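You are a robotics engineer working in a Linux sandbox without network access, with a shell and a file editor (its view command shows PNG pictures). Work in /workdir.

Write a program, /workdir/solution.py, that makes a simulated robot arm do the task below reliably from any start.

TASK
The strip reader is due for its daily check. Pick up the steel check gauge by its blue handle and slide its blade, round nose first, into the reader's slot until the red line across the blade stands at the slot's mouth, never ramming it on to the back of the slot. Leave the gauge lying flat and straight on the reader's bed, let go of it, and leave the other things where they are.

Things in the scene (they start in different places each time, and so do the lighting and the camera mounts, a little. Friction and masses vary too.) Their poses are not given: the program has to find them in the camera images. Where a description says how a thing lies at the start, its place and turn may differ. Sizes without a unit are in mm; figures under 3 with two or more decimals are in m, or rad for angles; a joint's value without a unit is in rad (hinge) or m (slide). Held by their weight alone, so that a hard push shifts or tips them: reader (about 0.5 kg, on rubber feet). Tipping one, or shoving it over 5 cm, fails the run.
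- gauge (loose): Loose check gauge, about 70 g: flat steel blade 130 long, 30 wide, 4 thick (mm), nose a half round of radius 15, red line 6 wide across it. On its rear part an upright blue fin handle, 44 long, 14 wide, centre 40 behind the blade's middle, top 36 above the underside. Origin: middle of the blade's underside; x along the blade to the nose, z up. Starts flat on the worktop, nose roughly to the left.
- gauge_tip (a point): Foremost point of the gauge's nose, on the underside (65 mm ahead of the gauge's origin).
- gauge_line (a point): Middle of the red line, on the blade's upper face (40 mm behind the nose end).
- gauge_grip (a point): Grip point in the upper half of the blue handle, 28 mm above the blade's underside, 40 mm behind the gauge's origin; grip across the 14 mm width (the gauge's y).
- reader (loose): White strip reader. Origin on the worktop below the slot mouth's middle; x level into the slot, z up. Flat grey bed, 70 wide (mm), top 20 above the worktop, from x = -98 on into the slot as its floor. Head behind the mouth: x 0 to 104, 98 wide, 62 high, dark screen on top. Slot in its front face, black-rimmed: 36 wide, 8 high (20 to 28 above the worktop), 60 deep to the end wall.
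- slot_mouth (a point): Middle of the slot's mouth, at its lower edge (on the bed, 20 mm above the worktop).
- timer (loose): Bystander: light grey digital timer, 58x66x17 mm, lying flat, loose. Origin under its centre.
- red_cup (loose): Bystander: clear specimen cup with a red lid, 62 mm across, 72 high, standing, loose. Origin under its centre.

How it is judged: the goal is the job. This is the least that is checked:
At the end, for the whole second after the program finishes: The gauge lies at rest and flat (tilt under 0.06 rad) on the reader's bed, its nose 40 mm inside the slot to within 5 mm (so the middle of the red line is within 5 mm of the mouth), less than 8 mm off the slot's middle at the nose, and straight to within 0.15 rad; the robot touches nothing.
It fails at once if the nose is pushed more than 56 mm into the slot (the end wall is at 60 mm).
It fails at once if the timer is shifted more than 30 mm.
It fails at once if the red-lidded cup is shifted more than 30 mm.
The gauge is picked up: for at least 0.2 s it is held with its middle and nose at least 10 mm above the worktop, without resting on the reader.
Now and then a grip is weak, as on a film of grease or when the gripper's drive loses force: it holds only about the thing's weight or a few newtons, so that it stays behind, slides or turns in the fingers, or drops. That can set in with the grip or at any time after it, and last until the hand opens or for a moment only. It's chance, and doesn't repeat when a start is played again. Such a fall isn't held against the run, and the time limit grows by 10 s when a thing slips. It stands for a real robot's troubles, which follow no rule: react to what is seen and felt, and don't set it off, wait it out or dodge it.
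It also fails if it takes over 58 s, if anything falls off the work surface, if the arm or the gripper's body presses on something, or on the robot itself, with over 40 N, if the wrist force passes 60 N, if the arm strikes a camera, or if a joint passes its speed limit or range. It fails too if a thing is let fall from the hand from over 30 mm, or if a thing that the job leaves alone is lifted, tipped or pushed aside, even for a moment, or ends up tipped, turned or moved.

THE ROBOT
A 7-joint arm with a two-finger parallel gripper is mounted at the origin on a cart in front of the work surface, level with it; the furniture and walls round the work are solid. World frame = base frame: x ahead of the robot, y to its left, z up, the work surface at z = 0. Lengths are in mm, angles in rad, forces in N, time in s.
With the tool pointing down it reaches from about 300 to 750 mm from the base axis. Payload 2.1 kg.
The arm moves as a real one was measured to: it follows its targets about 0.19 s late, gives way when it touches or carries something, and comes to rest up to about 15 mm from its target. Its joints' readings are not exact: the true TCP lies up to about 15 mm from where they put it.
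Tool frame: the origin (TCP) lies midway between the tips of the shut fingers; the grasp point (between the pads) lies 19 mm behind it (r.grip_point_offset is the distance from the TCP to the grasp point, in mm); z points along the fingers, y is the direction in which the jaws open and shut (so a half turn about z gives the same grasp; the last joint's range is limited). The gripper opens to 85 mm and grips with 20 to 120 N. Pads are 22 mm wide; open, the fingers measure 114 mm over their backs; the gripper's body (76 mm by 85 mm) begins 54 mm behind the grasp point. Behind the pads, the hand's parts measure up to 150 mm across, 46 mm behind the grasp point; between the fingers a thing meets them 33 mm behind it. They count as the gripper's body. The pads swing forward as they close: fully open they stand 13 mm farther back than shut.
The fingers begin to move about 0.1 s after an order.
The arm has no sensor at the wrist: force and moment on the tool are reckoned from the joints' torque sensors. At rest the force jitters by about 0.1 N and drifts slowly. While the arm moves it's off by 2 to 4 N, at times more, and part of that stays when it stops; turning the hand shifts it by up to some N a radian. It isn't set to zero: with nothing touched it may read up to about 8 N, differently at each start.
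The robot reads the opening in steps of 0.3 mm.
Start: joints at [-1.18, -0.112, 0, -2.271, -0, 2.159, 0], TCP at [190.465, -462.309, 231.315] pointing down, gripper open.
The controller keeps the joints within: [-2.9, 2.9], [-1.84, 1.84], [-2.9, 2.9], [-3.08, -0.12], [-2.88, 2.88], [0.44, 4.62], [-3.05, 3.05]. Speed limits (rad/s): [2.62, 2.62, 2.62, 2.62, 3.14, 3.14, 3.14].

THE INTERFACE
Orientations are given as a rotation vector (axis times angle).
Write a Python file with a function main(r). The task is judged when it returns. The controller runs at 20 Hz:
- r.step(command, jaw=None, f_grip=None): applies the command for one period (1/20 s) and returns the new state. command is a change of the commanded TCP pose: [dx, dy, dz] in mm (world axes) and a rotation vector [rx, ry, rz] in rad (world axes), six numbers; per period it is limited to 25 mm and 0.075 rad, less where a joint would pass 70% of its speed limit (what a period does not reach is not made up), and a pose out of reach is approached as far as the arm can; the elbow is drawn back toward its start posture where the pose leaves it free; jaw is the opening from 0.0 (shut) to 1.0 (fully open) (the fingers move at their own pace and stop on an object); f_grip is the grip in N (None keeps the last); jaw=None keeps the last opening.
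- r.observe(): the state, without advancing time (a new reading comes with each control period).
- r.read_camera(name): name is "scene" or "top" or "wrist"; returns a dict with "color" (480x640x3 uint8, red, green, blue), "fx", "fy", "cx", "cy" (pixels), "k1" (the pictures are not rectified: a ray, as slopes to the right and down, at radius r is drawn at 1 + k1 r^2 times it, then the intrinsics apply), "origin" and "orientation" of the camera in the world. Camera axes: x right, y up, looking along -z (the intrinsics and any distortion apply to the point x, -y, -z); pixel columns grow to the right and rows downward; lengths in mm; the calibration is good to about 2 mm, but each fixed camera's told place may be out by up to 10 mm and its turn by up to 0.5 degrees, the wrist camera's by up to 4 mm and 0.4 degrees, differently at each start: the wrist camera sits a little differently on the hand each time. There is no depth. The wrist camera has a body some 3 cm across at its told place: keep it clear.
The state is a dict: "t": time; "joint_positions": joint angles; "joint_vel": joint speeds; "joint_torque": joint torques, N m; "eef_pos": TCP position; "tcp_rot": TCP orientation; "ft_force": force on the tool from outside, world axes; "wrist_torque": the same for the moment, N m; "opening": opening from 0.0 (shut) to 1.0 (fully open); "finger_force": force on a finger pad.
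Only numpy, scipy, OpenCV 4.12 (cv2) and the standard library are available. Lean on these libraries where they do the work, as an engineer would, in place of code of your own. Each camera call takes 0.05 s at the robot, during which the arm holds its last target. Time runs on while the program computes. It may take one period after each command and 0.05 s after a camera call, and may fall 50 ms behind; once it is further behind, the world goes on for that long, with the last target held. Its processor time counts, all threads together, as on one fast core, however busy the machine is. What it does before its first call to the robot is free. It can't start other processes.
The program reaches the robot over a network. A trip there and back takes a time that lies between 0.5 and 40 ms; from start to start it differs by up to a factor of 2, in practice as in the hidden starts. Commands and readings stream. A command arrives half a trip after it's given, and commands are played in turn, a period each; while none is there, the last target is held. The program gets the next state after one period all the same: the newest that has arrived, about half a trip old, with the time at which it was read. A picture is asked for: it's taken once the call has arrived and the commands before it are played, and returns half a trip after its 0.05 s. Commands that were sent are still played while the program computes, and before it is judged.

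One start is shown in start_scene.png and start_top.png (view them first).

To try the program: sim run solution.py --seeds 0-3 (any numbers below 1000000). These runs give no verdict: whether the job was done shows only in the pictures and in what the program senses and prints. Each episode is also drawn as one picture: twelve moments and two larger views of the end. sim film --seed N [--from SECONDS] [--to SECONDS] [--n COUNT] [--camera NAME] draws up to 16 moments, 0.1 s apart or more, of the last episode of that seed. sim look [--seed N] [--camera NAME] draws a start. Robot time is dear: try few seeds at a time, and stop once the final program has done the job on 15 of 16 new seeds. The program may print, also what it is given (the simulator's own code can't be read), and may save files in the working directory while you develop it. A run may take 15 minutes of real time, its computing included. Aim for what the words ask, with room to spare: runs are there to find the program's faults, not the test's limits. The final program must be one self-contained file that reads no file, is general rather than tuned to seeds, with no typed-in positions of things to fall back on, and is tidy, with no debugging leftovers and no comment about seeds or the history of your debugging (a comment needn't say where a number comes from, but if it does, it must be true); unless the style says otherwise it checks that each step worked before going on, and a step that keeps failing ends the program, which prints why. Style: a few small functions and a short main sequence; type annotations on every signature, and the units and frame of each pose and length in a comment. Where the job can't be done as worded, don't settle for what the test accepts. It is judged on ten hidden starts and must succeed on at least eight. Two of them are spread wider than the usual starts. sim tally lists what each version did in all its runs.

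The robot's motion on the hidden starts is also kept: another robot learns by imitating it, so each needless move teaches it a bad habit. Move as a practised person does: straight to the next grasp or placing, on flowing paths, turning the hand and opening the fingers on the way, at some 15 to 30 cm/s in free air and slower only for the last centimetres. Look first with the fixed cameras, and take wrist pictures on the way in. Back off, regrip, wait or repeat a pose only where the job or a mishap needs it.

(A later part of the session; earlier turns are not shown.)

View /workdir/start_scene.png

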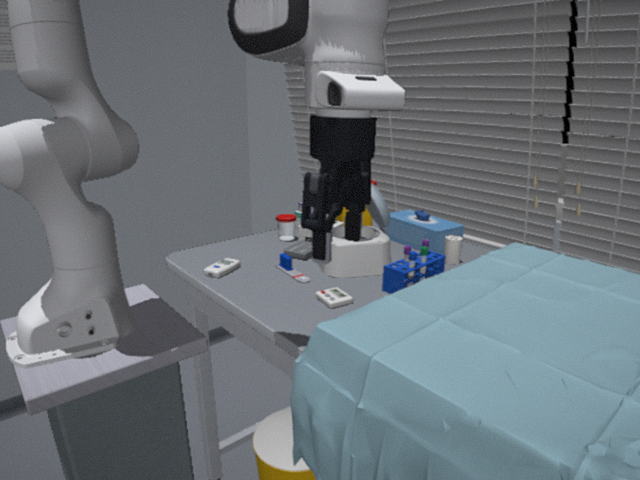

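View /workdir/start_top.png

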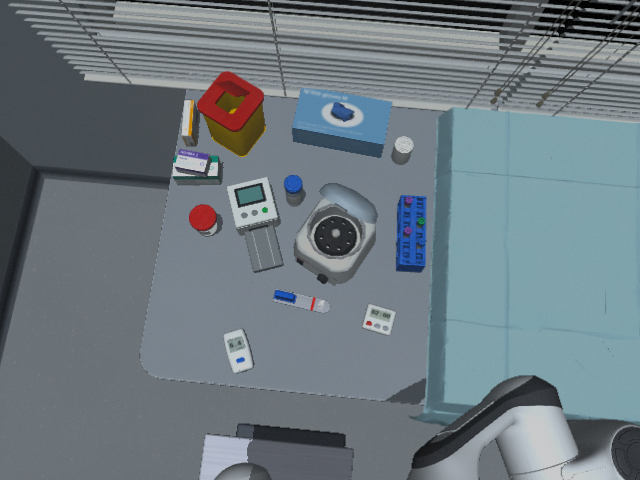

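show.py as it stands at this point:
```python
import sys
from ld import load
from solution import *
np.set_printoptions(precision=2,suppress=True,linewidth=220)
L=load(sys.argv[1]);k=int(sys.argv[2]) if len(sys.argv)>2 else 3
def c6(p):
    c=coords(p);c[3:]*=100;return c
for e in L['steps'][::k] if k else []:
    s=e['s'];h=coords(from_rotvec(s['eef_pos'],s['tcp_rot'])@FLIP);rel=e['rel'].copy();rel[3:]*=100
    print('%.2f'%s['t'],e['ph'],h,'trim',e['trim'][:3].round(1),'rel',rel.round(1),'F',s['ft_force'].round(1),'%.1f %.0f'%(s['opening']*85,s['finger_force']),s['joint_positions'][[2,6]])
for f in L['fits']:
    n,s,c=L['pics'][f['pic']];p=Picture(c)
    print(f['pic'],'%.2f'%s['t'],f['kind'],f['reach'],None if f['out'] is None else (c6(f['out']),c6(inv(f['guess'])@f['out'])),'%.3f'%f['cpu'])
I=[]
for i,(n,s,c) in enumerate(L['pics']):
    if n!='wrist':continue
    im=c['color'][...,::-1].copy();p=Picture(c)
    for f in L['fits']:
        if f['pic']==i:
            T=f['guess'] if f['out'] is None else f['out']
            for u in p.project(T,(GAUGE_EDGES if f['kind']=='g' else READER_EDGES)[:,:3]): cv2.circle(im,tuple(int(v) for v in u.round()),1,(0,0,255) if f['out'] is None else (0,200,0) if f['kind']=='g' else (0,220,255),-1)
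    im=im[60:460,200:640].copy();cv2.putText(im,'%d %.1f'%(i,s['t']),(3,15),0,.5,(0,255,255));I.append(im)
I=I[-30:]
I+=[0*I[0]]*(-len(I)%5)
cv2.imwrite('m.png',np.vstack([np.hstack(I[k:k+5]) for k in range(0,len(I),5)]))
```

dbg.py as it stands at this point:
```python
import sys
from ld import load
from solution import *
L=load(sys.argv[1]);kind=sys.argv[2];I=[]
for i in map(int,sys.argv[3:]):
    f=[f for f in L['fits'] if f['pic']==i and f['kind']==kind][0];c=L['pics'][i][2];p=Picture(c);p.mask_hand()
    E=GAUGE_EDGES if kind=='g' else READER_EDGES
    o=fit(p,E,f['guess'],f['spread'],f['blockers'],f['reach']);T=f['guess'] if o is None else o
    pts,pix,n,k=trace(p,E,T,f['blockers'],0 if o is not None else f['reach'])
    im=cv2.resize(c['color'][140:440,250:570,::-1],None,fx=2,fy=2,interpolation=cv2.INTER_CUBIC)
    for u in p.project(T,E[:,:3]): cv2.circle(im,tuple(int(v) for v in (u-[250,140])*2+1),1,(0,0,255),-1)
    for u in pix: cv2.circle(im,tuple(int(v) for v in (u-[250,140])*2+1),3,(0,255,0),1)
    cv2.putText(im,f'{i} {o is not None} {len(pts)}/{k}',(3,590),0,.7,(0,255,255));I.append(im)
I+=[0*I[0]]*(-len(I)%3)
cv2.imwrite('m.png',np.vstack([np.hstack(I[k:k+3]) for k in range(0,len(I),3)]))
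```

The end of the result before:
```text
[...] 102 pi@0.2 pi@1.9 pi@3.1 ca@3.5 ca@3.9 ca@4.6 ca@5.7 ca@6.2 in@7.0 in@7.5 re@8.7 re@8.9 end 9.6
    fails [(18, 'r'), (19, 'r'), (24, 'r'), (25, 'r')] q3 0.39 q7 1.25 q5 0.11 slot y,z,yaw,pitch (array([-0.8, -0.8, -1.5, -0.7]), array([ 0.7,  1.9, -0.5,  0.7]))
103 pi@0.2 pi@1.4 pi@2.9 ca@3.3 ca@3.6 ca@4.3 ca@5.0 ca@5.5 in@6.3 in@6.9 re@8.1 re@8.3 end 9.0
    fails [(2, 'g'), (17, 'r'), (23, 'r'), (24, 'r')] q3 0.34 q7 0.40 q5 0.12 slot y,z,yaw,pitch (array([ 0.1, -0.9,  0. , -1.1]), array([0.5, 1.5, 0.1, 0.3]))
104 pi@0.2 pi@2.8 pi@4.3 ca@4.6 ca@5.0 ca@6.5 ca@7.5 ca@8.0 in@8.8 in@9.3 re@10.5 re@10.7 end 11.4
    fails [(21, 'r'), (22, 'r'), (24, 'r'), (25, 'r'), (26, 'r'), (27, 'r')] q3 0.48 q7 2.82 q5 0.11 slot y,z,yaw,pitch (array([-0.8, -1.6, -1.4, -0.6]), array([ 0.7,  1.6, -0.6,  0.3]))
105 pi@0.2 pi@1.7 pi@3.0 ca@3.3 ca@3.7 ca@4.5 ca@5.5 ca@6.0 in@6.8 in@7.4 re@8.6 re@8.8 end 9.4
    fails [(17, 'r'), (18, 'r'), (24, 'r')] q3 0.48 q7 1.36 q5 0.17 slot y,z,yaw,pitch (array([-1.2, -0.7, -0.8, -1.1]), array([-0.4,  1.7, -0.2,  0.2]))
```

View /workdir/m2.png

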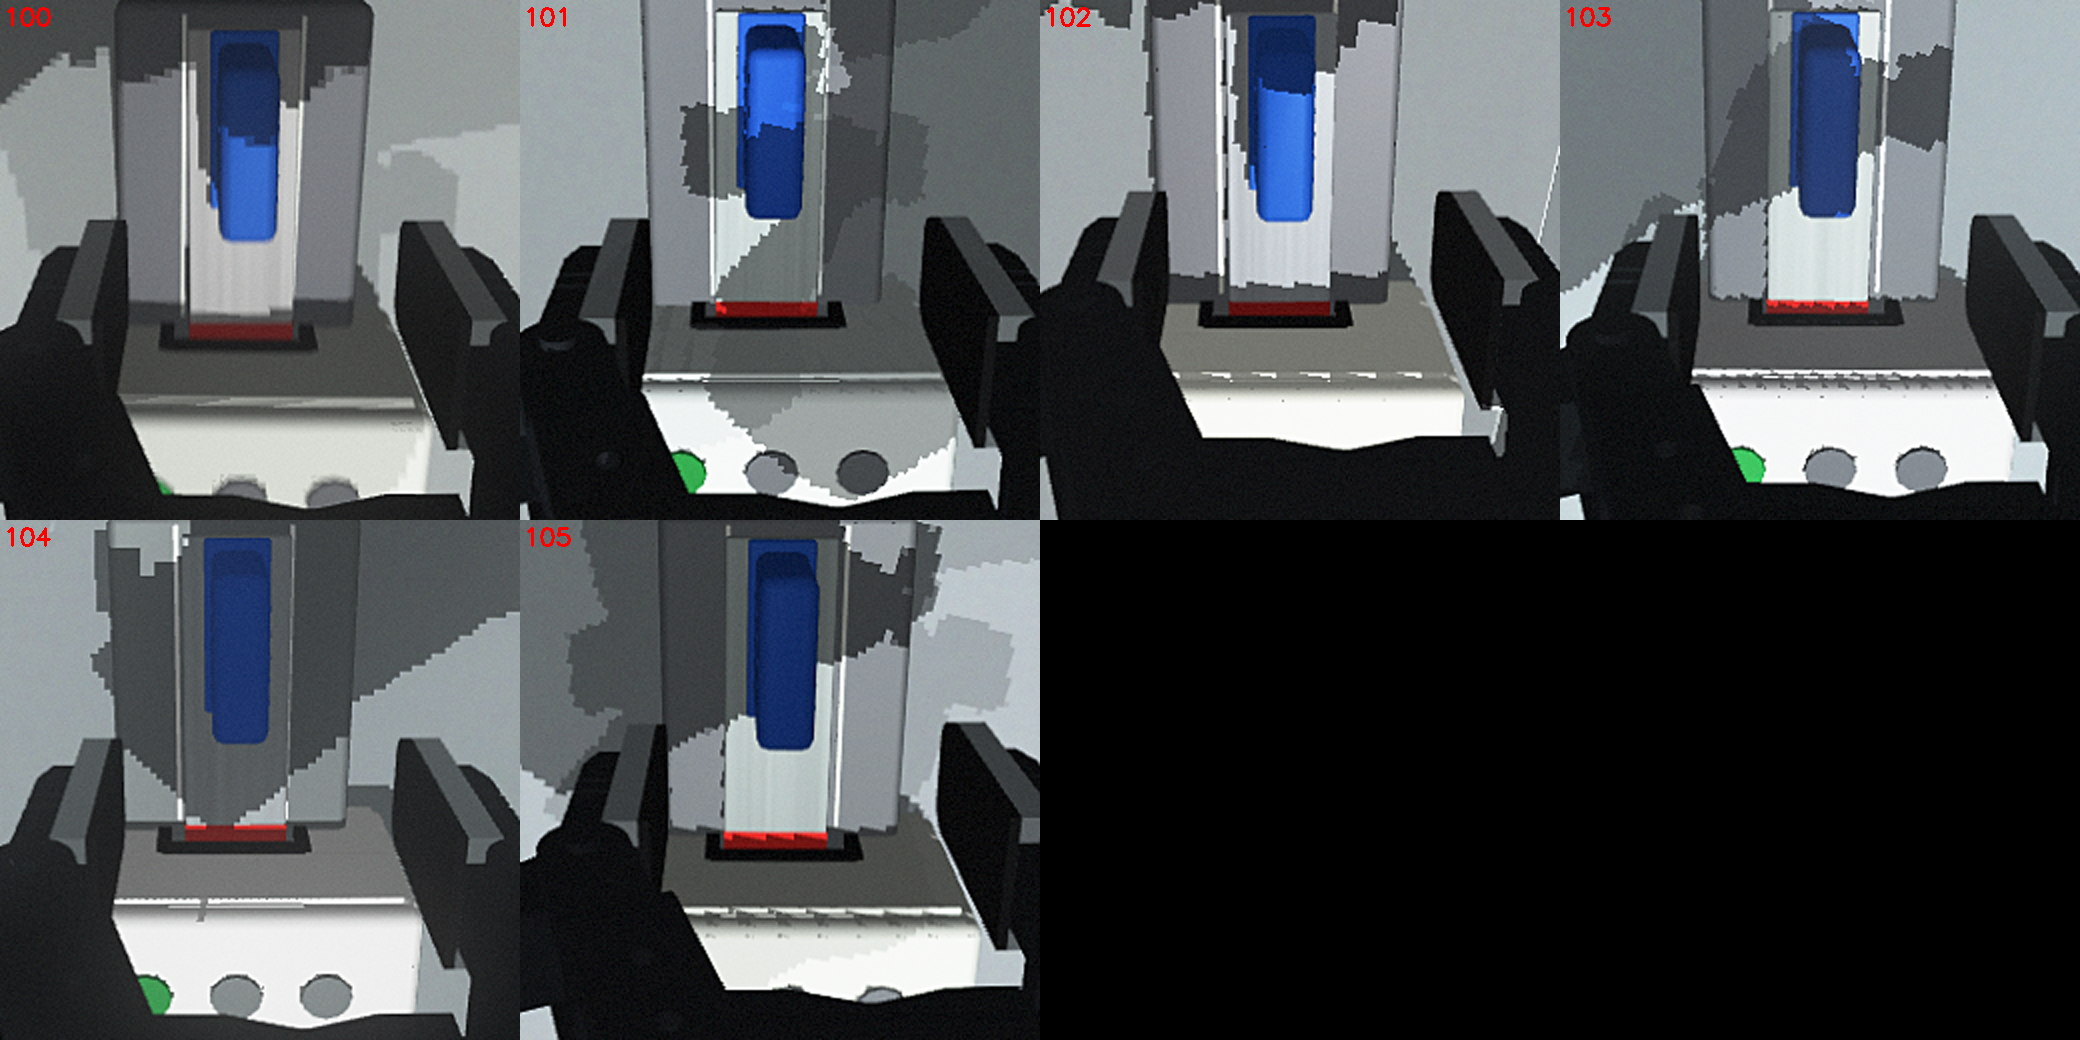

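```bash
cd /workdir; python3 show.py 100 3 | cut -c1-190 | awk '($1+0>3 && $1+0<7.6 || $1+0>12 && $1+0<18.7) && /trim/ || /^[0-9]+ [0-9.]+ [gr]/' | head -130; python3 dbg.py 100 g 7 8 9 10 11 21 30 31 32
```

View /workdir/m.png

```text
3.04 ('pick', 557) [ 431.76 -163.51   20.06   -2.3     0.      0.02] trim [ 4.3 -2.2 -2.1] rel [-227.5 -375.4  -19.8 -228.    -0.2    0.1] F [-2.7 -1.   0.7] 14.6 0 [0.3  2.07]
3.25 ('carry', 585) [ 432.72 -164.12   20.27   -2.3     0.      0.02] trim [ 4.  -1.9 -2.3] rel [-226.7 -376.3  -19.9 -227.8   -0.5    0.1] F [-3.6 -0.6  3.9] 12.8 60 [0.28 2.07]
3.40 ('carry', 585) [ 433.93 -164.06   21.61   -2.3     0.      0.02] trim [ 3.5 -1.5 -2.1] rel [-226.1 -376.3  -19.6 -227.9   -0.4    0.3] F [-2.9 -0.8 -2. ] 13.1 46 [0.28 2.07]
3.62 ('carry', 586) [ 436.89 -166.98   44.25   -2.31    0.01    0.02] trim [ 1.8 -0.7 -0.1] rel [-222.9 -377.6   -4.6 -229.2    0.4    0.9] F [-1.8 -2.  -3.1] 12.5 65 [0.28 2.02]
3.77 ('carry', 586) [ 438.4  -165.01   78.55   -2.28   -0.01    0.01] trim [-0.1  1.   2.9] rel [-221.8 -379.3   25.9 -227.6   -0.8   -0.4] F [-1.1 -3.2 -1.9] 12.5 65 [0.29 1.97]
3.92 ('carry', 586) [ 448.19 -149.22  110.65   -2.17   -0.01    0.03] trim [-2.5  2.5  4.1] rel [-205.7 -374.7   62.7 -219.2   -1.5    0.3] F [-1.3 -2.7 -0.4] 12.5 65 [0.3  1.88]
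4.19 ('lay_down', 660) [ 452.7  -121.85  121.98   -1.99   -0.02    0.02] trim [-1.2 -6.2 -2.9] rel [-177.9 -352.3   84.2 -197.    -2.     0.1] F [1.4 2.3 0.4] 12.5 65 [0.3  1.75]
4.34 ('lay_down', 660) [ 442.27 -150.76  108.56   -2.11   -0.01    0.02] trim [ -2.4 -13.4  -6.3] rel [-190.1 -365.5   75.9 -203.2   -1.6   -0.1] F [-0.2 -1.8 -0.7] 12.5 65 [0.25 1.8 ]
4.49 ('lay_down', 660) [ 427.96 -179.2    86.07   -2.26    0.      0.01] trim [ -1.4 -10.6  -6.5] rel [-219.3 -391.    53.1 -220.1   -0.4   -0.1] F [-1.7 -4.1 -0.4] 12.5 65 [0.2  1.88]
4.64 ('lay_down', 660) [ 426.33 -179.66   70.84   -2.3     0.01    0.01] trim [ 0.7 -4.5 -4.2] rel [-232.3 -393.5   34.3 -227.6   -0.    -1.4] F [-1.1 -3.2 -1.5] 12.5 65 [0.19 1.92]
4.79 ('lay_down', 660) [ 428.63 -172.02   60.7    -2.31    0.01    0.01] trim [ 0.7 -1.8 -2.6] rel [-230.3 -386.3   23.1 -228.5    0.3   -0.8] F [-0.4 -1.1 -0.3] 12.5 65 [0.19 1.95]
4.94 ('lay_down', 660) [ 426.64 -169.25   50.55   -2.31    0.01    0.01] trim [ 0.1 -1.8 -1.9] rel [-232.2 -380.7   13.1 -229.2    0.1   -0.5] F [-1.7 -1.  -0.7] 12.5 65 [0.18 1.97]
5.09 ('lay_down', 660) [ 426.47 -169.75   41.79   -2.31    0.01    0.02] trim [ 0.3 -1.8 -1.7] rel [-233.3 -381.3    4.1 -229.    -0.1   -0.3] F [-1.4 -2.1 -0.1] 12.5 65 [0.16 1.97]
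5.24 ('lay_down', 662) [ 427.41 -166.79   33.42   -2.3     0.      0.02] trim [ 0.9 -1.6 -1.6] rel [-232.4 -379.9   -4.2 -228.5   -0.2   -0.1] F [-1.4 -1.8 -0.6] 12.5 65 [0.15 1.98]
5.39 ('lay_down', 662) [ 428.34 -163.78   26.83   -2.3     0.      0.02] trim [ 1.7 -2.  -1.5] rel [-231.4 -376.3  -12.  -228.1   -0.2   -0.1] F [-2.8 -1.3  5.1] 12.5 66 [0.14 1.99]
5.54 ('lay_down', 662) [ 430.38 -165.11   27.66   -2.3     0.      0.02] trim [ 2.6 -2.2 -2.2] rel [-229.7 -376.7  -12.8 -228.3   -0.5    0.2] F [-3.1 -1.3  1.8] 12.5 65 [0.13 2.  ]
5.69 ('lay_down', 662) [ 430.75 -164.9    26.61   -2.3     0.      0.02] trim [ 3.3 -1.9 -4.2] rel [-228.8 -377.   -13.  -228.2   -0.6    0.3] F [-3.6 -1.7  5.5] 12.5 66 [0.13 2.  ]
5.84 ('lay_down', 662) [ 430.91 -164.9    26.36   -2.3    -0.      0.02] trim [ 3.9 -1.5 -6.1] rel [-228.5 -377.   -13.5 -228.2   -0.7    0.3] F [-4.  -1.   6.2] 12.5 66 [0.12 2.  ]
5.99 ('lay_down', 662) [ 430.95 -164.78   25.99   -2.3    -0.      0.02] trim [ 4.5 -1.2 -8.1] rel [-228.5 -377.   -13.6 -228.1   -0.8    0.3] F [-4.2 -0.8  7.3] 12.5 66 [0.11 2.  ]
6.14 ('lay_down', 662) [ 431.07 -164.7    25.55   -2.3    -0.      0.02] trim [ 5.  -0.9 -9.8] rel [-228.3 -377.   -14.  -228.    -0.9    0.2] F [-4.4 -0.7  9.1] 12.5 66 [0.11 2.  ]
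6.29 ('lay_down', 662) [ 431.74 -164.79   25.13   -2.3    -0.      0.02] trim [  5.5  -0.6 -11.5] rel [-228.2 -376.9  -14.3 -227.9   -0.9    0.2] F [-3.6 -1.5  7. ] 12.5 66 [0.11 2.  ]
6.44 ('lay_down', 662) [ 433.09 -165.07   24.11   -2.3    -0.      0.02] trim [  5.7  -0.3 -12.9] rel [-226.6 -377.1  -15.7 -227.9   -0.8    0.6] F [-7.6  0.3 17.9] 12.5 68 [0.1 2. ]
6.59 ('release', 617) [ 433.61 -165.34   24.27   -2.3    -0.      0.03] trim [-0.1  0.  -0. ] rel [-226.2 -377.3  -15.8 -227.9   -0.7    0.6] F [-2.4 -1.3 -0.6] 17.1 0 [0.1 2. ]
6.74 ('release', 618) [ 433.57 -165.33   24.21   -2.3    -0.      0.03] trim [-0.3  0.1 -0.1] rel [-226.2 -377.3  -15.8 -227.9   -0.7    0.6] F [-2.2 -1.2 -0.6] 39.3 0 [0.09 2.  ]
6.89 ('release', 618) [ 434.02 -165.3    24.83   -2.3    -0.      0.03] trim [-0.5  0.2  0.1] rel [-226.2 -377.3  -15.8 -227.9   -0.7    0.6] F [-2.4 -1.2 -1.3] 49.9 0 [0.09 2.  ]
7.04 ('release', 618) [ 434.76 -165.85   34.49   -2.3    -0.      0.03] trim [-1.2  0.4  1.6] rel [-226.2 -377.3  -15.8 -227.9   -0.7    0.6] F [-0.  -1.7 -2.8] 49.9 0 [0.09 2.  ]
7.19 ('release', 618) [ 435.66 -167.37   59.13   -2.3    -0.      0.02] trim [-2.1  1.   3.9] rel [-226.2 -377.3  -15.8 -227.9   -0.7    0.6] F [ 0.4 -2.  -2.2] 49.9 0 [0.09 1.98]
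7.34 ('release', 618) [ 437.39 -167.59   84.28   -2.3    -0.      0.03] trim [-3.8  2.1  4.7] rel [-226.2 -377.3  -15.8 -227.9   -0.7    0.6] F [-0.1 -1.3 -1.6] 49.9 0 [0.09 1.97]
7.56 ('pick', 554) [ 434.83 -165.69   96.08   -2.3    -0.      0.03] trim [-5.5  2.9  3.9] rel [-225.3 -377.7  -17.6 -228.1   -1.4    0.1] F [-0.4 -1.2 -2.2] 45.4 0 [0.09 1.97]
12.04 ('carry', 587) [516.26   2.23 124.05  -0.79  -0.01   0.01] trim [-1.9 -1.9  0.1] rel [ -21.8 -228.1   84.7  -87.1   -0.1   -0.9] F [ 3.2 -3.2 -2.2] 12.8 59 [0.17 0.81]
12.26 ('carry', 587) [530.05  27.11 123.82  -0.6   -0.01   0.01] trim [-1.6 -2.9 -0.3] rel [  12.4 -176.8   82.1  -61.6    0.4   -0.5] F [ 3.1 -1.8 -1.5] 12.8 59 [0.19 0.68]
12.54 ('carry', 587) [547.05  51.98 123.05  -0.35  -0.01   0.  ] trim [-1.5 -4.  -0.7] rel [  36.7 -136.1   79.7  -43.4    0.7   -0.4] F [ 2.9 -1.6 -1.9] 12.8 59 [0.21 0.48]
12.76 ('carry', 588) [552.95  57.21 122.76  -0.16  -0.01   0.  ] trim [-1.  -3.9 -0.7] rel [ 55.8 -97.8  77.  -18.    0.9  -0.4] F [ 3.2 -1.1 -1.9] 13.7 7 [0.22 0.31]
12.91 ('carry', 588) [554.02  59.44 123.3   -0.09  -0.01   0.  ] trim [-0.8 -2.9 -0.3] rel [ 59.5 -85.9  77.8  -8.4   0.8  -0.3] F [ 3.1 -1.1 -2.5] 12.5 64 [0.22 0.24]
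13.12 ('lay_down', 653) [548.51  73.17 120.82  -0.05  -0.01   0.  ] trim [ 0.9 -2.1  0.4] rel [ 54.6 -67.9  75.   -2.8   1.4  -0.3] F [ 2.2  1.4 -1.7] 12.5 64 [0.23 0.23]
13.27 ('lay_down', 654) [556.71  61.69 129.68  -0.08  -0.02  -0.  ] trim [ 1.9 -6.1  1.9] rel [ 58.9 -73.   79.8  -4.7   0.5  -0.4] F [ 2.7  0.1 -2.9] 12.5 65 [0.21 0.24]
13.42 ('lay_down', 654) [558.34  54.08 152.05  -0.09  -0.02  -0.  ] trim [-0.4 -5.   3.4] rel [ 65.6 -89.1  98.9  -7.2  -0.   -0.8] F [ 3.4 -3.5 -2. ] 12.5 65 [0.2  0.23]
13.57 ('lay_down', 654) [546.61  74.37 175.61  -0.07  -0.02   0.01] trim [-3.9 -2.3  4.1] rel [ 58.6 -77.2 124.3  -6.2  -0.2  -0.2] F [ 4.8 -1.3 -1.3] 12.5 65 [0.21 0.22]
13.72 ('lay_down', 654) [521.76 107.72 186.1   -0.03  -0.02   0.01] trim [-7.5 -2.9  3.9] rel [ 37.4 -41.5 140.4  -2.4  -0.6   0.4] F [ 4.6  0.6 -1. ] 12.5 65 [0.23 0.24]
13.93 ('lay_down', 660) [491.08 128.43 187.55  -0.02  -0.02   0.  ] trim [-9.1 -5.2  3.8] rel [  1.6 -10.6 143.6  -0.    0.1  -0.3] F [ 4.9  0.1 -1. ] 12.5 65 [0.24 0.27]
14.08 ('lay_down', 660) [485.34 129.06 184.91  -0.02  -0.01  -0.  ] trim [-9.  -4.1  3.3] rel [ -7.7  -9.3 142.4   0.1   0.5  -0.7] F [ 5.  -0.7 -0.8] 12.5 65 [0.24 0.27]
14.23 ('lay_down', 660) [484.85 133.21 175.57  -0.02  -0.01   0.  ] trim [-8.  -1.6  1.8] rel [ -9.7  -6.6 135.3   0.    0.7  -0.6] F [ 3.5 -0.9 -0.7] 12.5 65 [0.23 0.28]
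14.38 ('lay_down', 660) [485.83 136.74 160.62  -0.02  -0.01   0.01] trim [-5.7 -0.5  0.2] rel [ -9.3  -2.3 121.8  -0.1   0.5   0.1] F [ 2.5 -0.8 -1.7] 12.5 65 [0.23 0.29]
14.53 ('lay_down', 660) [488.5  137.58 145.48  -0.03  -0.01   0.02] trim [-3.2 -0.2 -0.7] rel [ -7.6  -1.3 105.8  -0.4   0.9   0.8] F [ 3.5 -1.4 -0.5] 12.5 65 [0.21 0.29]
14.68 ('lay_down', 660) [490.95 138.01 131.74  -0.03  -0.01   0.02] trim [-1.7 -0.  -1. ] rel [-5.  -1.  91.6 -0.7  0.9  1.2] F [ 3.2 -0.9 -0.4] 12.5 65 [0.2  0.29]
14.83 ('lay_down', 660) [491.62 139.   118.8   -0.03  -0.01   0.01] trim [-1.   0.1 -1. ] rel [-4.2 -0.2 78.6 -0.6  0.7  0.9] F [ 2.5  0.6 -1.2] 12.5 65 [0.19 0.3 ]
14.98 ('lay_down', 660) [491.97 139.43 106.34  -0.02  -0.02   0.01] trim [-0.5 -0.1 -1. ] rel [-4.1  0.7 66.3 -0.4  0.5  0.7] F [ 2.8 -0.2 -1.3] 12.5 65 [0.18 0.31]
15.13 ('lay_down', 660) [492.47 138.9   93.86  -0.02  -0.02   0.01] trim [-0.2 -0.3 -1. ] rel [-3.8  0.3 54.  -0.3  0.3  0.4] F [ 2.8 -0.6 -1.1] 12.5 65 [0.17 0.32]
15.28 ('lay_down', 660) [492.82 138.58  81.17  -0.02  -0.02   0.01] trim [ 0.  -0.3 -1.1] rel [-3.6 -0.2 41.5 -0.2  0.2  0.2] F [ 3.4 -0.8 -2. ] 12.5 65 [0.16 0.33]
15.43 ('lay_down', 660) [492.38 138.73  69.61  -0.02  -0.02   0.01] trim [ 0.2 -0.3 -1.2] rel [-4.  -0.2 29.2 -0.2  0.2  0.1] F [ 3.8  0.  -1.4] 12.5 65 [0.14 0.33]
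15.58 ('lay_down', 662) [490.94 139.03  60.26  -0.02  -0.02   0.01] trim [ 0.2 -0.3 -1.1] rel [-5.3  0.1 19.2 -0.1  0.2  0.1] F [ 3.9 -0.6  0.1] 12.5 65 [0.13 0.34]
15.73 ('lay_down', 662) [488.51 139.2   52.26  -0.02  -0.02   0.01] trim [ 0.2 -0.4 -1. ] rel [-7.6  0.2 11.  -0.1  0.2  0. ] F [ 4.1 -0.4  0.2] 12.5 65 [0.13 0.34]
15.88 ('lay_down', 662) [489.05 139.86  49.8   -0.02  -0.03   0.01] trim [-0.1 -0.6 -1.1] rel [-8.6  0.6  6.3 -0.1 -0.3  0.1] F [ 4.1 -0.5  3.2] 12.5 65 [0.12 0.34]
16.03 ('lay_down', 662) [489.01 139.84  49.52  -0.02  -0.03   0.01] trim [-1.3 -0.9 -2.5] rel [-7.9  0.9  6.7 -0.  -0.7  0. ] F [ 4.5 -0.3  3.3] 12.5 65 [0.11 0.34]
16.18 ('lay_down', 662) [488.84 139.8   48.9   -0.02  -0.03   0.01] trim [-2.6 -1.2 -4.4] rel [-8.1  1.   6.5  0.  -0.9  0. ] F [ 4.1 -0.3  4.8] 12.5 65 [0.11 0.34]
16.33 ('lay_down', 662) [488.75 139.76  48.69  -0.02  -0.03   0.01] trim [-3.9 -1.5 -6.2] rel [-8.2  1.   6.2  0.1 -1.1 -0. ] F [ 4.1 -0.1  5.5] 12.5 65 [0.1  0.34]
16.48 ('lay_down', 662) [488.68 139.72  48.55  -0.02  -0.03   0.  ] trim [-5.1 -1.7 -8. ] rel [-8.2  1.   6.2  0.2 -1.1 -0.1] F [4.7 0.  5.9] 12.5 65 [0.1  0.34]
16.63 ('lay_down', 662) [488.59 139.65  48.32  -0.02  -0.03   0.  ] trim [-6.4 -2.  -9.7] rel [-8.3  0.9  6.1  0.2 -1.2 -0.2] F [5.  0.5 6.2] 12.5 65 [0.09 0.34]
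16.78 ('lay_down', 662) [488.51 139.62  48.12  -0.02  -0.03   0.  ] trim [ -7.6  -2.2 -11.4] rel [-8.4  0.9  5.9  0.2 -1.2 -0.2] F [5.  0.5 7.3] 12.5 66 [0.09 0.34]
16.93 ('lay_down', 662) [488.43 139.56  47.94  -0.02  -0.03   0.  ] trim [ -8.8  -2.4 -13. ] rel [-8.5  0.9  5.7  0.3 -1.2 -0.3] F [5.1 0.9 8.1] 12.5 66 [0.09 0.34]
17.08 ('lay_down', 662) [488.36 139.53  47.78  -0.02  -0.03   0.  ] trim [ -9.9  -2.6 -14.6] rel [-8.6  0.9  5.5  0.3 -1.2 -0.4] F [5.  1.  8.8] 12.5 66 [0.09 0.34]
17.23 ('lay_down', 662) [488.29 139.61  47.63  -0.02  -0.03   0.  ] trim [-11.1  -2.7 -16.1] rel [-8.6  0.8  5.3  0.3 -1.2 -0.4] F [5.1 0.9 9.2] 12.5 66 [0.08 0.34]
17.38 ('lay_down', 662) [488.23 139.85  47.51  -0.02  -0.03   0.  ] trim [-12.2  -3.  -17.6] rel [-8.7  0.8  5.2 -0.  -1.2 -0.2] F [ 5.3  1.  10.2] 12.5 66 [0.08 0.34]
17.53 ('lay_down', 662) [488.17 140.04  47.38  -0.02  -0.03   0.01] trim [-13.3  -3.3 -19. ] rel [-8.8  0.7  5.  -0.3 -1.1 -0.1] F [ 5.4  1.  10.6] 12.5 66 [0.08 0.34]
17.68 ('release', 617) [488.27 140.18  47.34  -0.03  -0.03   0.01] trim [ 0. -0.  0.] rel [-8.8  0.7  4.9 -0.4 -1.1 -0.1] F [ 3.1  0.4 11.8] 12.5 66 [0.08 0.34]
17.83 ('release', 618) [488.57 139.49  47.19  -0.03  -0.03   0.  ] trim [-0.2 -0.  -0.2] rel [-8.8  0.7  4.9 -0.4 -1.1 -0.1] F [ 5.5 -0.2  0.9] 32.0 0 [0.07 0.34]
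17.98 ('release', 618) [488.82 139.11  47.28  -0.03  -0.03   0.  ] trim [-0.6  0.2 -0.4] rel [-8.8  0.7  4.9 -0.4 -1.1 -0.1] F [ 4.8 -0.1  0.2] 49.9 0 [0.07 0.34]
18.13 ('release', 618) [490.85 139.74  53.03  -0.03  -0.04   0.  ] trim [-1.4  0.4  0.5] rel [-8.8  0.7  4.9 -0.4 -1.1 -0.1] F [ 4.8 -0.3 -1.8] 49.9 0 [0.06 0.34]
18.28 ('release', 618) [491.99 139.62  73.89  -0.03  -0.03   0.  ] trim [-2.8  0.5  2.5] rel [-8.8  0.7  4.9 -0.4 -1.1 -0.1] F [ 4.4 -0.5 -2.1] 49.9 0 [0.06 0.34]
18.43 ('release', 618) [493.16 140.2  101.21  -0.03  -0.04   0.  ] trim [-4.8  0.4  3.7] rel [-8.8  0.7  4.9 -0.4 -1.1 -0.1] F [ 3.5 -1.2  0.6] 49.9 0 [0.06 0.33]
18.64 ('pick', 554) [491.31 140.6  118.5   -0.03  -0.04   0.  ] trim [-6.8  0.2  3.1] rel [-9.3  1.2  1.  -0.1 -2.5  0. ] F [ 2.4 -0.8 -1.3] 49.9 0 [0.06 0.33]
2 1.53 g 50 (array([ 396.85, -187.77,   -6.77, -230.98,    0.2 ,    0.08]), array([-8.97, -8.09, -6.77, -0.66,  0.2 ,  0.08])) 0.020
3 1.80 g 12 (array([ 395.13, -188.19,   -5.16, -230.52,    0.19,    0.09]), array([ 1.47, -0.99,  1.61,  0.46, -0.  ,  0.01])) 0.016
4 2.07 g 12 (array([ 394.03, -188.38,   -2.61, -230.16,    0.08,    0.08]), array([ 0.88, -0.68,  2.55,  0.37, -0.11, -0.01])) 0.008
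5 2.33 g 12 (array([ 393.81, -188.89,   -0.86, -230.03,   -0.13,    0.08]), array([ 0.52,  0.18,  1.75,  0.12, -0.21,  0.  ])) 0.008
6 2.59 g 12 (array([ 393.49, -188.46,   -1.03, -229.99,   -0.24,    0.07]), array([-0.1 , -0.53, -0.17,  0.04, -0.11, -0.01])) 0.012
7 3.15 g 20 (array([ 394.13, -189.11,   -0.83, -229.87,   -0.29,    0.06]), array([ 0.05, -0.68,  0.2 , -0.03, -0.05,  0.02])) 0.016
8 3.47 g 12 (array([ 395.48, -189.11,    0.46, -230.52,   -0.21,    0.41]), array([ 0.  , -0.11,  0.19, -0.06, -0.05,  0.01])) 0.012
9 3.98 g 12 None 0.012
10 4.04 g 8 (array([ 421.63, -167.42,   94.28, -208.85,    3.66,    0.65]), array([-2.3 , -0.24, -3.33,  0.01,  5.49, -0.01])) 0.012
10 4.04 g 8 (array([ 421.58, -167.54,   93.96, -208.85,    3.9 ,    0.66]), array([ 1.19, -0.22,  0.3 ,  0.01, -4.27,  0.  ])) 0.016
10 4.04 g 8 (array([ 422.64, -165.75,   88.72, -208.73,   16.08,    0.68]), array([ 3.06, -0.22, -0.96,  0.05, -2.09, -0.  ])) 0.012
10 4.04 g 8 (array([ 424.19, -163.16,   84.92, -208.65,   27.48,    0.7 ]), array([ 4.29, -0.19, -0.99,  0.05, -0.69, -0.  ])) 0.012
10 4.04 g 8 (array([ 426.41, -159.49,   83.06, -208.59,   38.63,    0.73]), array([ 4.07, -0.09,  0.27,  0.02,  0.46,  0.01])) 0.012
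10 4.04 g 8 None 0.008
10 4.04 g 8 None 0.008
10 4.04 g 8 None 0.008
10 4.04 g 8 None 0.012
10 4.04 g 8 None 0.011
10 4.04 g 8 None 0.016
11 7.41 g 50 (array([ 395.69, -190.85,    0.48, -230.12,   -1.39,    0.15]), array([-0.33,  1.01, -2.25, -0.21, -0.65, -0.48])) 0.024
12 7.67 g 50 (array([ 395.57, -190.86,   -0.26, -230.11,   -1.2 ,   -0.08]), array([ 0.08, -0.08, -0.74,  0.01,  0.19, -0.22])) 0.028
13 7.93 g 12 (array([ 395.96, -190.8 ,   -0.42, -230.1 ,   -1.15,    0.08]), array([-0.31,  0.25, -0.16,  0.01,  0.05,  0.15])) 0.016
14 8.20 g 12 (array([ 395.99, -190.84,   -2.01, -230.18,   -1.64,   -0.06]), array([-0.01,  0.05, -1.59, -0.08, -0.48, -0.14])) 0.012
15 8.47 g 12 (array([ 395.13, -190.72,   -2.63, -230.06,   -1.2 ,    0.06]), array([ 0.47, -0.71, -0.63,  0.12,  0.43,  0.12])) 0.008
16 8.73 g 12 (array([ 395.62, -190.87,   -0.38, -230.1 ,   -1.11,    0.27]), array([-0.18,  0.46,  2.26, -0.04,  0.09,  0.21])) 0.008
17 8.99 g 12 (array([ 395.4 , -190.58,   -0.29, -229.98,   -0.76,    0.38]), array([-0.07, -0.35,  0.1 ,  0.12,  0.35,  0.11])) 0.016
18 9.26 g 12 (array([ 395.46, -190.65,   -0.48, -230.05,   -1.02,    0.41]), array([ 0.01,  0.08, -0.19, -0.07, -0.26,  0.04])) 0.008
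19 9.53 g 12 (array([ 395.31, -190.48,   -0.58, -230.05,   -1.01,    0.45]), array([-0.03, -0.23, -0.1 ,  0.01,  0.01,  0.03])) 0.012
20 9.94 g 20 (array([ 396.08, -191.16,   -0.45, -229.98,   -1.03,    0.38]), array([ 0.  , -0.82,  0.13, -0.27, -0.01,  0.01])) 0.012
21 10.26 g 12 (array([ 396.87, -191.42,    0.84, -230.11,   -0.98,    0.74]), array([-0.06, -0.03,  0.09, -0.04, -0.01,  0.  ])) 0.012
22 10.77 g 12 (array([ 414.36, -180.48,   91.81, -215.95,   -2.27,    1.11]), array([-0.09, -0.04,  0.11, -0.03,  0.  ,  0.  ])) 0.012
23 11.28 g 12 (array([ 459.4 , -126.22,  105.39, -158.39,   -1.88,   -0.76]), array([-0.11, -0.05,  0.11, -0.03,  0.  ,  0.  ])) 0.012
24 11.50 g 12 (array([ 481.56, -101.75,  102.95, -135.16,   -1.27,   -1.28]), array([-0.12, -0.02,  0.11, -0.06,  0.01,  0.01])) 0.016
25 11.67 g 12 (array([ 497.28,  -82.95,  101.63, -118.07,   -0.73,   -1.46]), array([-0.11, -0.06,  0.09, -0.05,  0.02,  0.01])) 0.008
26 11.83 g 12 (array([ 512.34,  -62.53,  102.18, -102.98,   -0.29,   -1.33]), array([-0.09, -0.01,  0.08, -0.  ,  0.02,  0.01])) 0.012
27 11.99 g 12 (array([526.06, -40.97, 102.05, -88.47,   0.1 ,  -0.99]), array([-0.08,  0.02,  0.07,  0.  ,  0.02,  0.  ])) 0.012
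27 11.99 r 40 (array([592.66, 135.11,  -2.58,  -2.03,   0.16,   0.07]), array([ 7.52,  1.42, -1.55, -0.03,  0.16,  0.07])) 0.028
28 12.16 g 12 (array([538.39, -19.53, 101.02, -74.63,   0.57,  -0.64]), array([-0.09, -0.04,  0.05, -0.03,  0.02,  0.  ])) 0.017
28 12.16 r 7 (array([592.58, 134.24,  -1.57,  -2.57,   0.16,   0.09]), array([-0.06, -0.87,  1.02, -0.54,  0.  ,  0.02])) 0.020
29 12.32 g 12 (array([553.54,   4.04, 100.77, -59.78,   0.66,  -0.45]), array([-0.11, -0.05,  0.05, -0.01,  0.01,  0.01])) 0.012
29 12.32 r 8 (array([592.4 , 133.71,  -0.13,  -2.4 ,   0.07,   0.07]), array([-0.17, -0.53,  1.44,  0.17, -0.09, -0.02])) 0.016
30 12.49 g 12 (array([567.68,  25.92, 100.47, -45.06,   0.61,  -0.37]), array([-0.35, -0.04,  0.17,  0.02, -0.03,  0.01])) 0.016
30 12.49 r 7 (array([592.32, 133.23,   0.29,  -2.34,  -0.04,   0.03]), array([-0.07, -0.48,  0.42,  0.06, -0.11, -0.04])) 0.016
31 12.66 g 12 (array([576.96,  40.43,  99.34, -30.51,   0.71,  -0.31]), array([-0.43, -0.05,  0.2 , -0.01, -0.04,  0.01])) 0.012
31 12.66 r 6 (array([591.62, 132.45,   1.43,  -2.28,  -0.15,   0.03]), array([-0.68, -0.8 ,  1.14,  0.06, -0.11, -0.  ])) 0.016
32 12.97 g 12 (array([582.63,  54.53,  99.73,  -8.49,   0.65,  -0.24]), array([-1.64, -0.05,  0.05,  0.03,  0.01,  0.  ])) 0.008
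33 13.83 g 8 (array([541.44, 113.46, 164.57,  -3.06,   0.87,   0.16]), array([-1.93, -0.13,  0.02, -0.04,  1.34, -0.  ])) 0.012
33 13.83 g 8 (array([540.57, 113.54, 161.64,  -2.98,   7.66,   0.17]), array([ 0.48, -0.08,  0.98,  0.03, -1.88,  0.  ])) 0.012
33 13.83 g 8 (array([538.46, 113.55, 156.49,  -2.96,  19.16,   0.17]), array([ 2.31, -0.13, -0.28,  0.03, -0.37,  0.  ])) 0.008
33 13.83 g 8 (array([536.73, 113.61, 153.21,  -2.94,  26.5 ,   0.18]), array([ 4.61, -0.13,  0.46,  0.04, -3.04,  0.  ])) 0.012
33 13.83 g 8 (array([532.37, 113.74, 149.55,  -2.91,  39.27,   0.2 ]), array([ 4.92, -0.14,  0.02,  0.04, -0.27,  0.01])) 0.008
33 13.83 g 8 None 0.004
33 13.83 g 8 None 0.000
33 13.83 g 8 None 0.000
33 13.83 g 8 None 0.012
33 13.83 g 8 None 0.008
33 13.83 g 8 None 0.008
34 18.54 g 50 (array([517.39, 135.4 ,  20.66,  -2.36,  -2.62,   0.06]), array([-0.47,  0.31, -4.83,  0.36, -1.37,  0.12])) 0.032
35 18.81 g 50 (array([517.39, 135.34,  20.32,  -2.27,  -1.92,  -0.04]), array([-0.01, -0.06, -0.34,  0.09,  0.7 , -0.1 ])) 0.028
```

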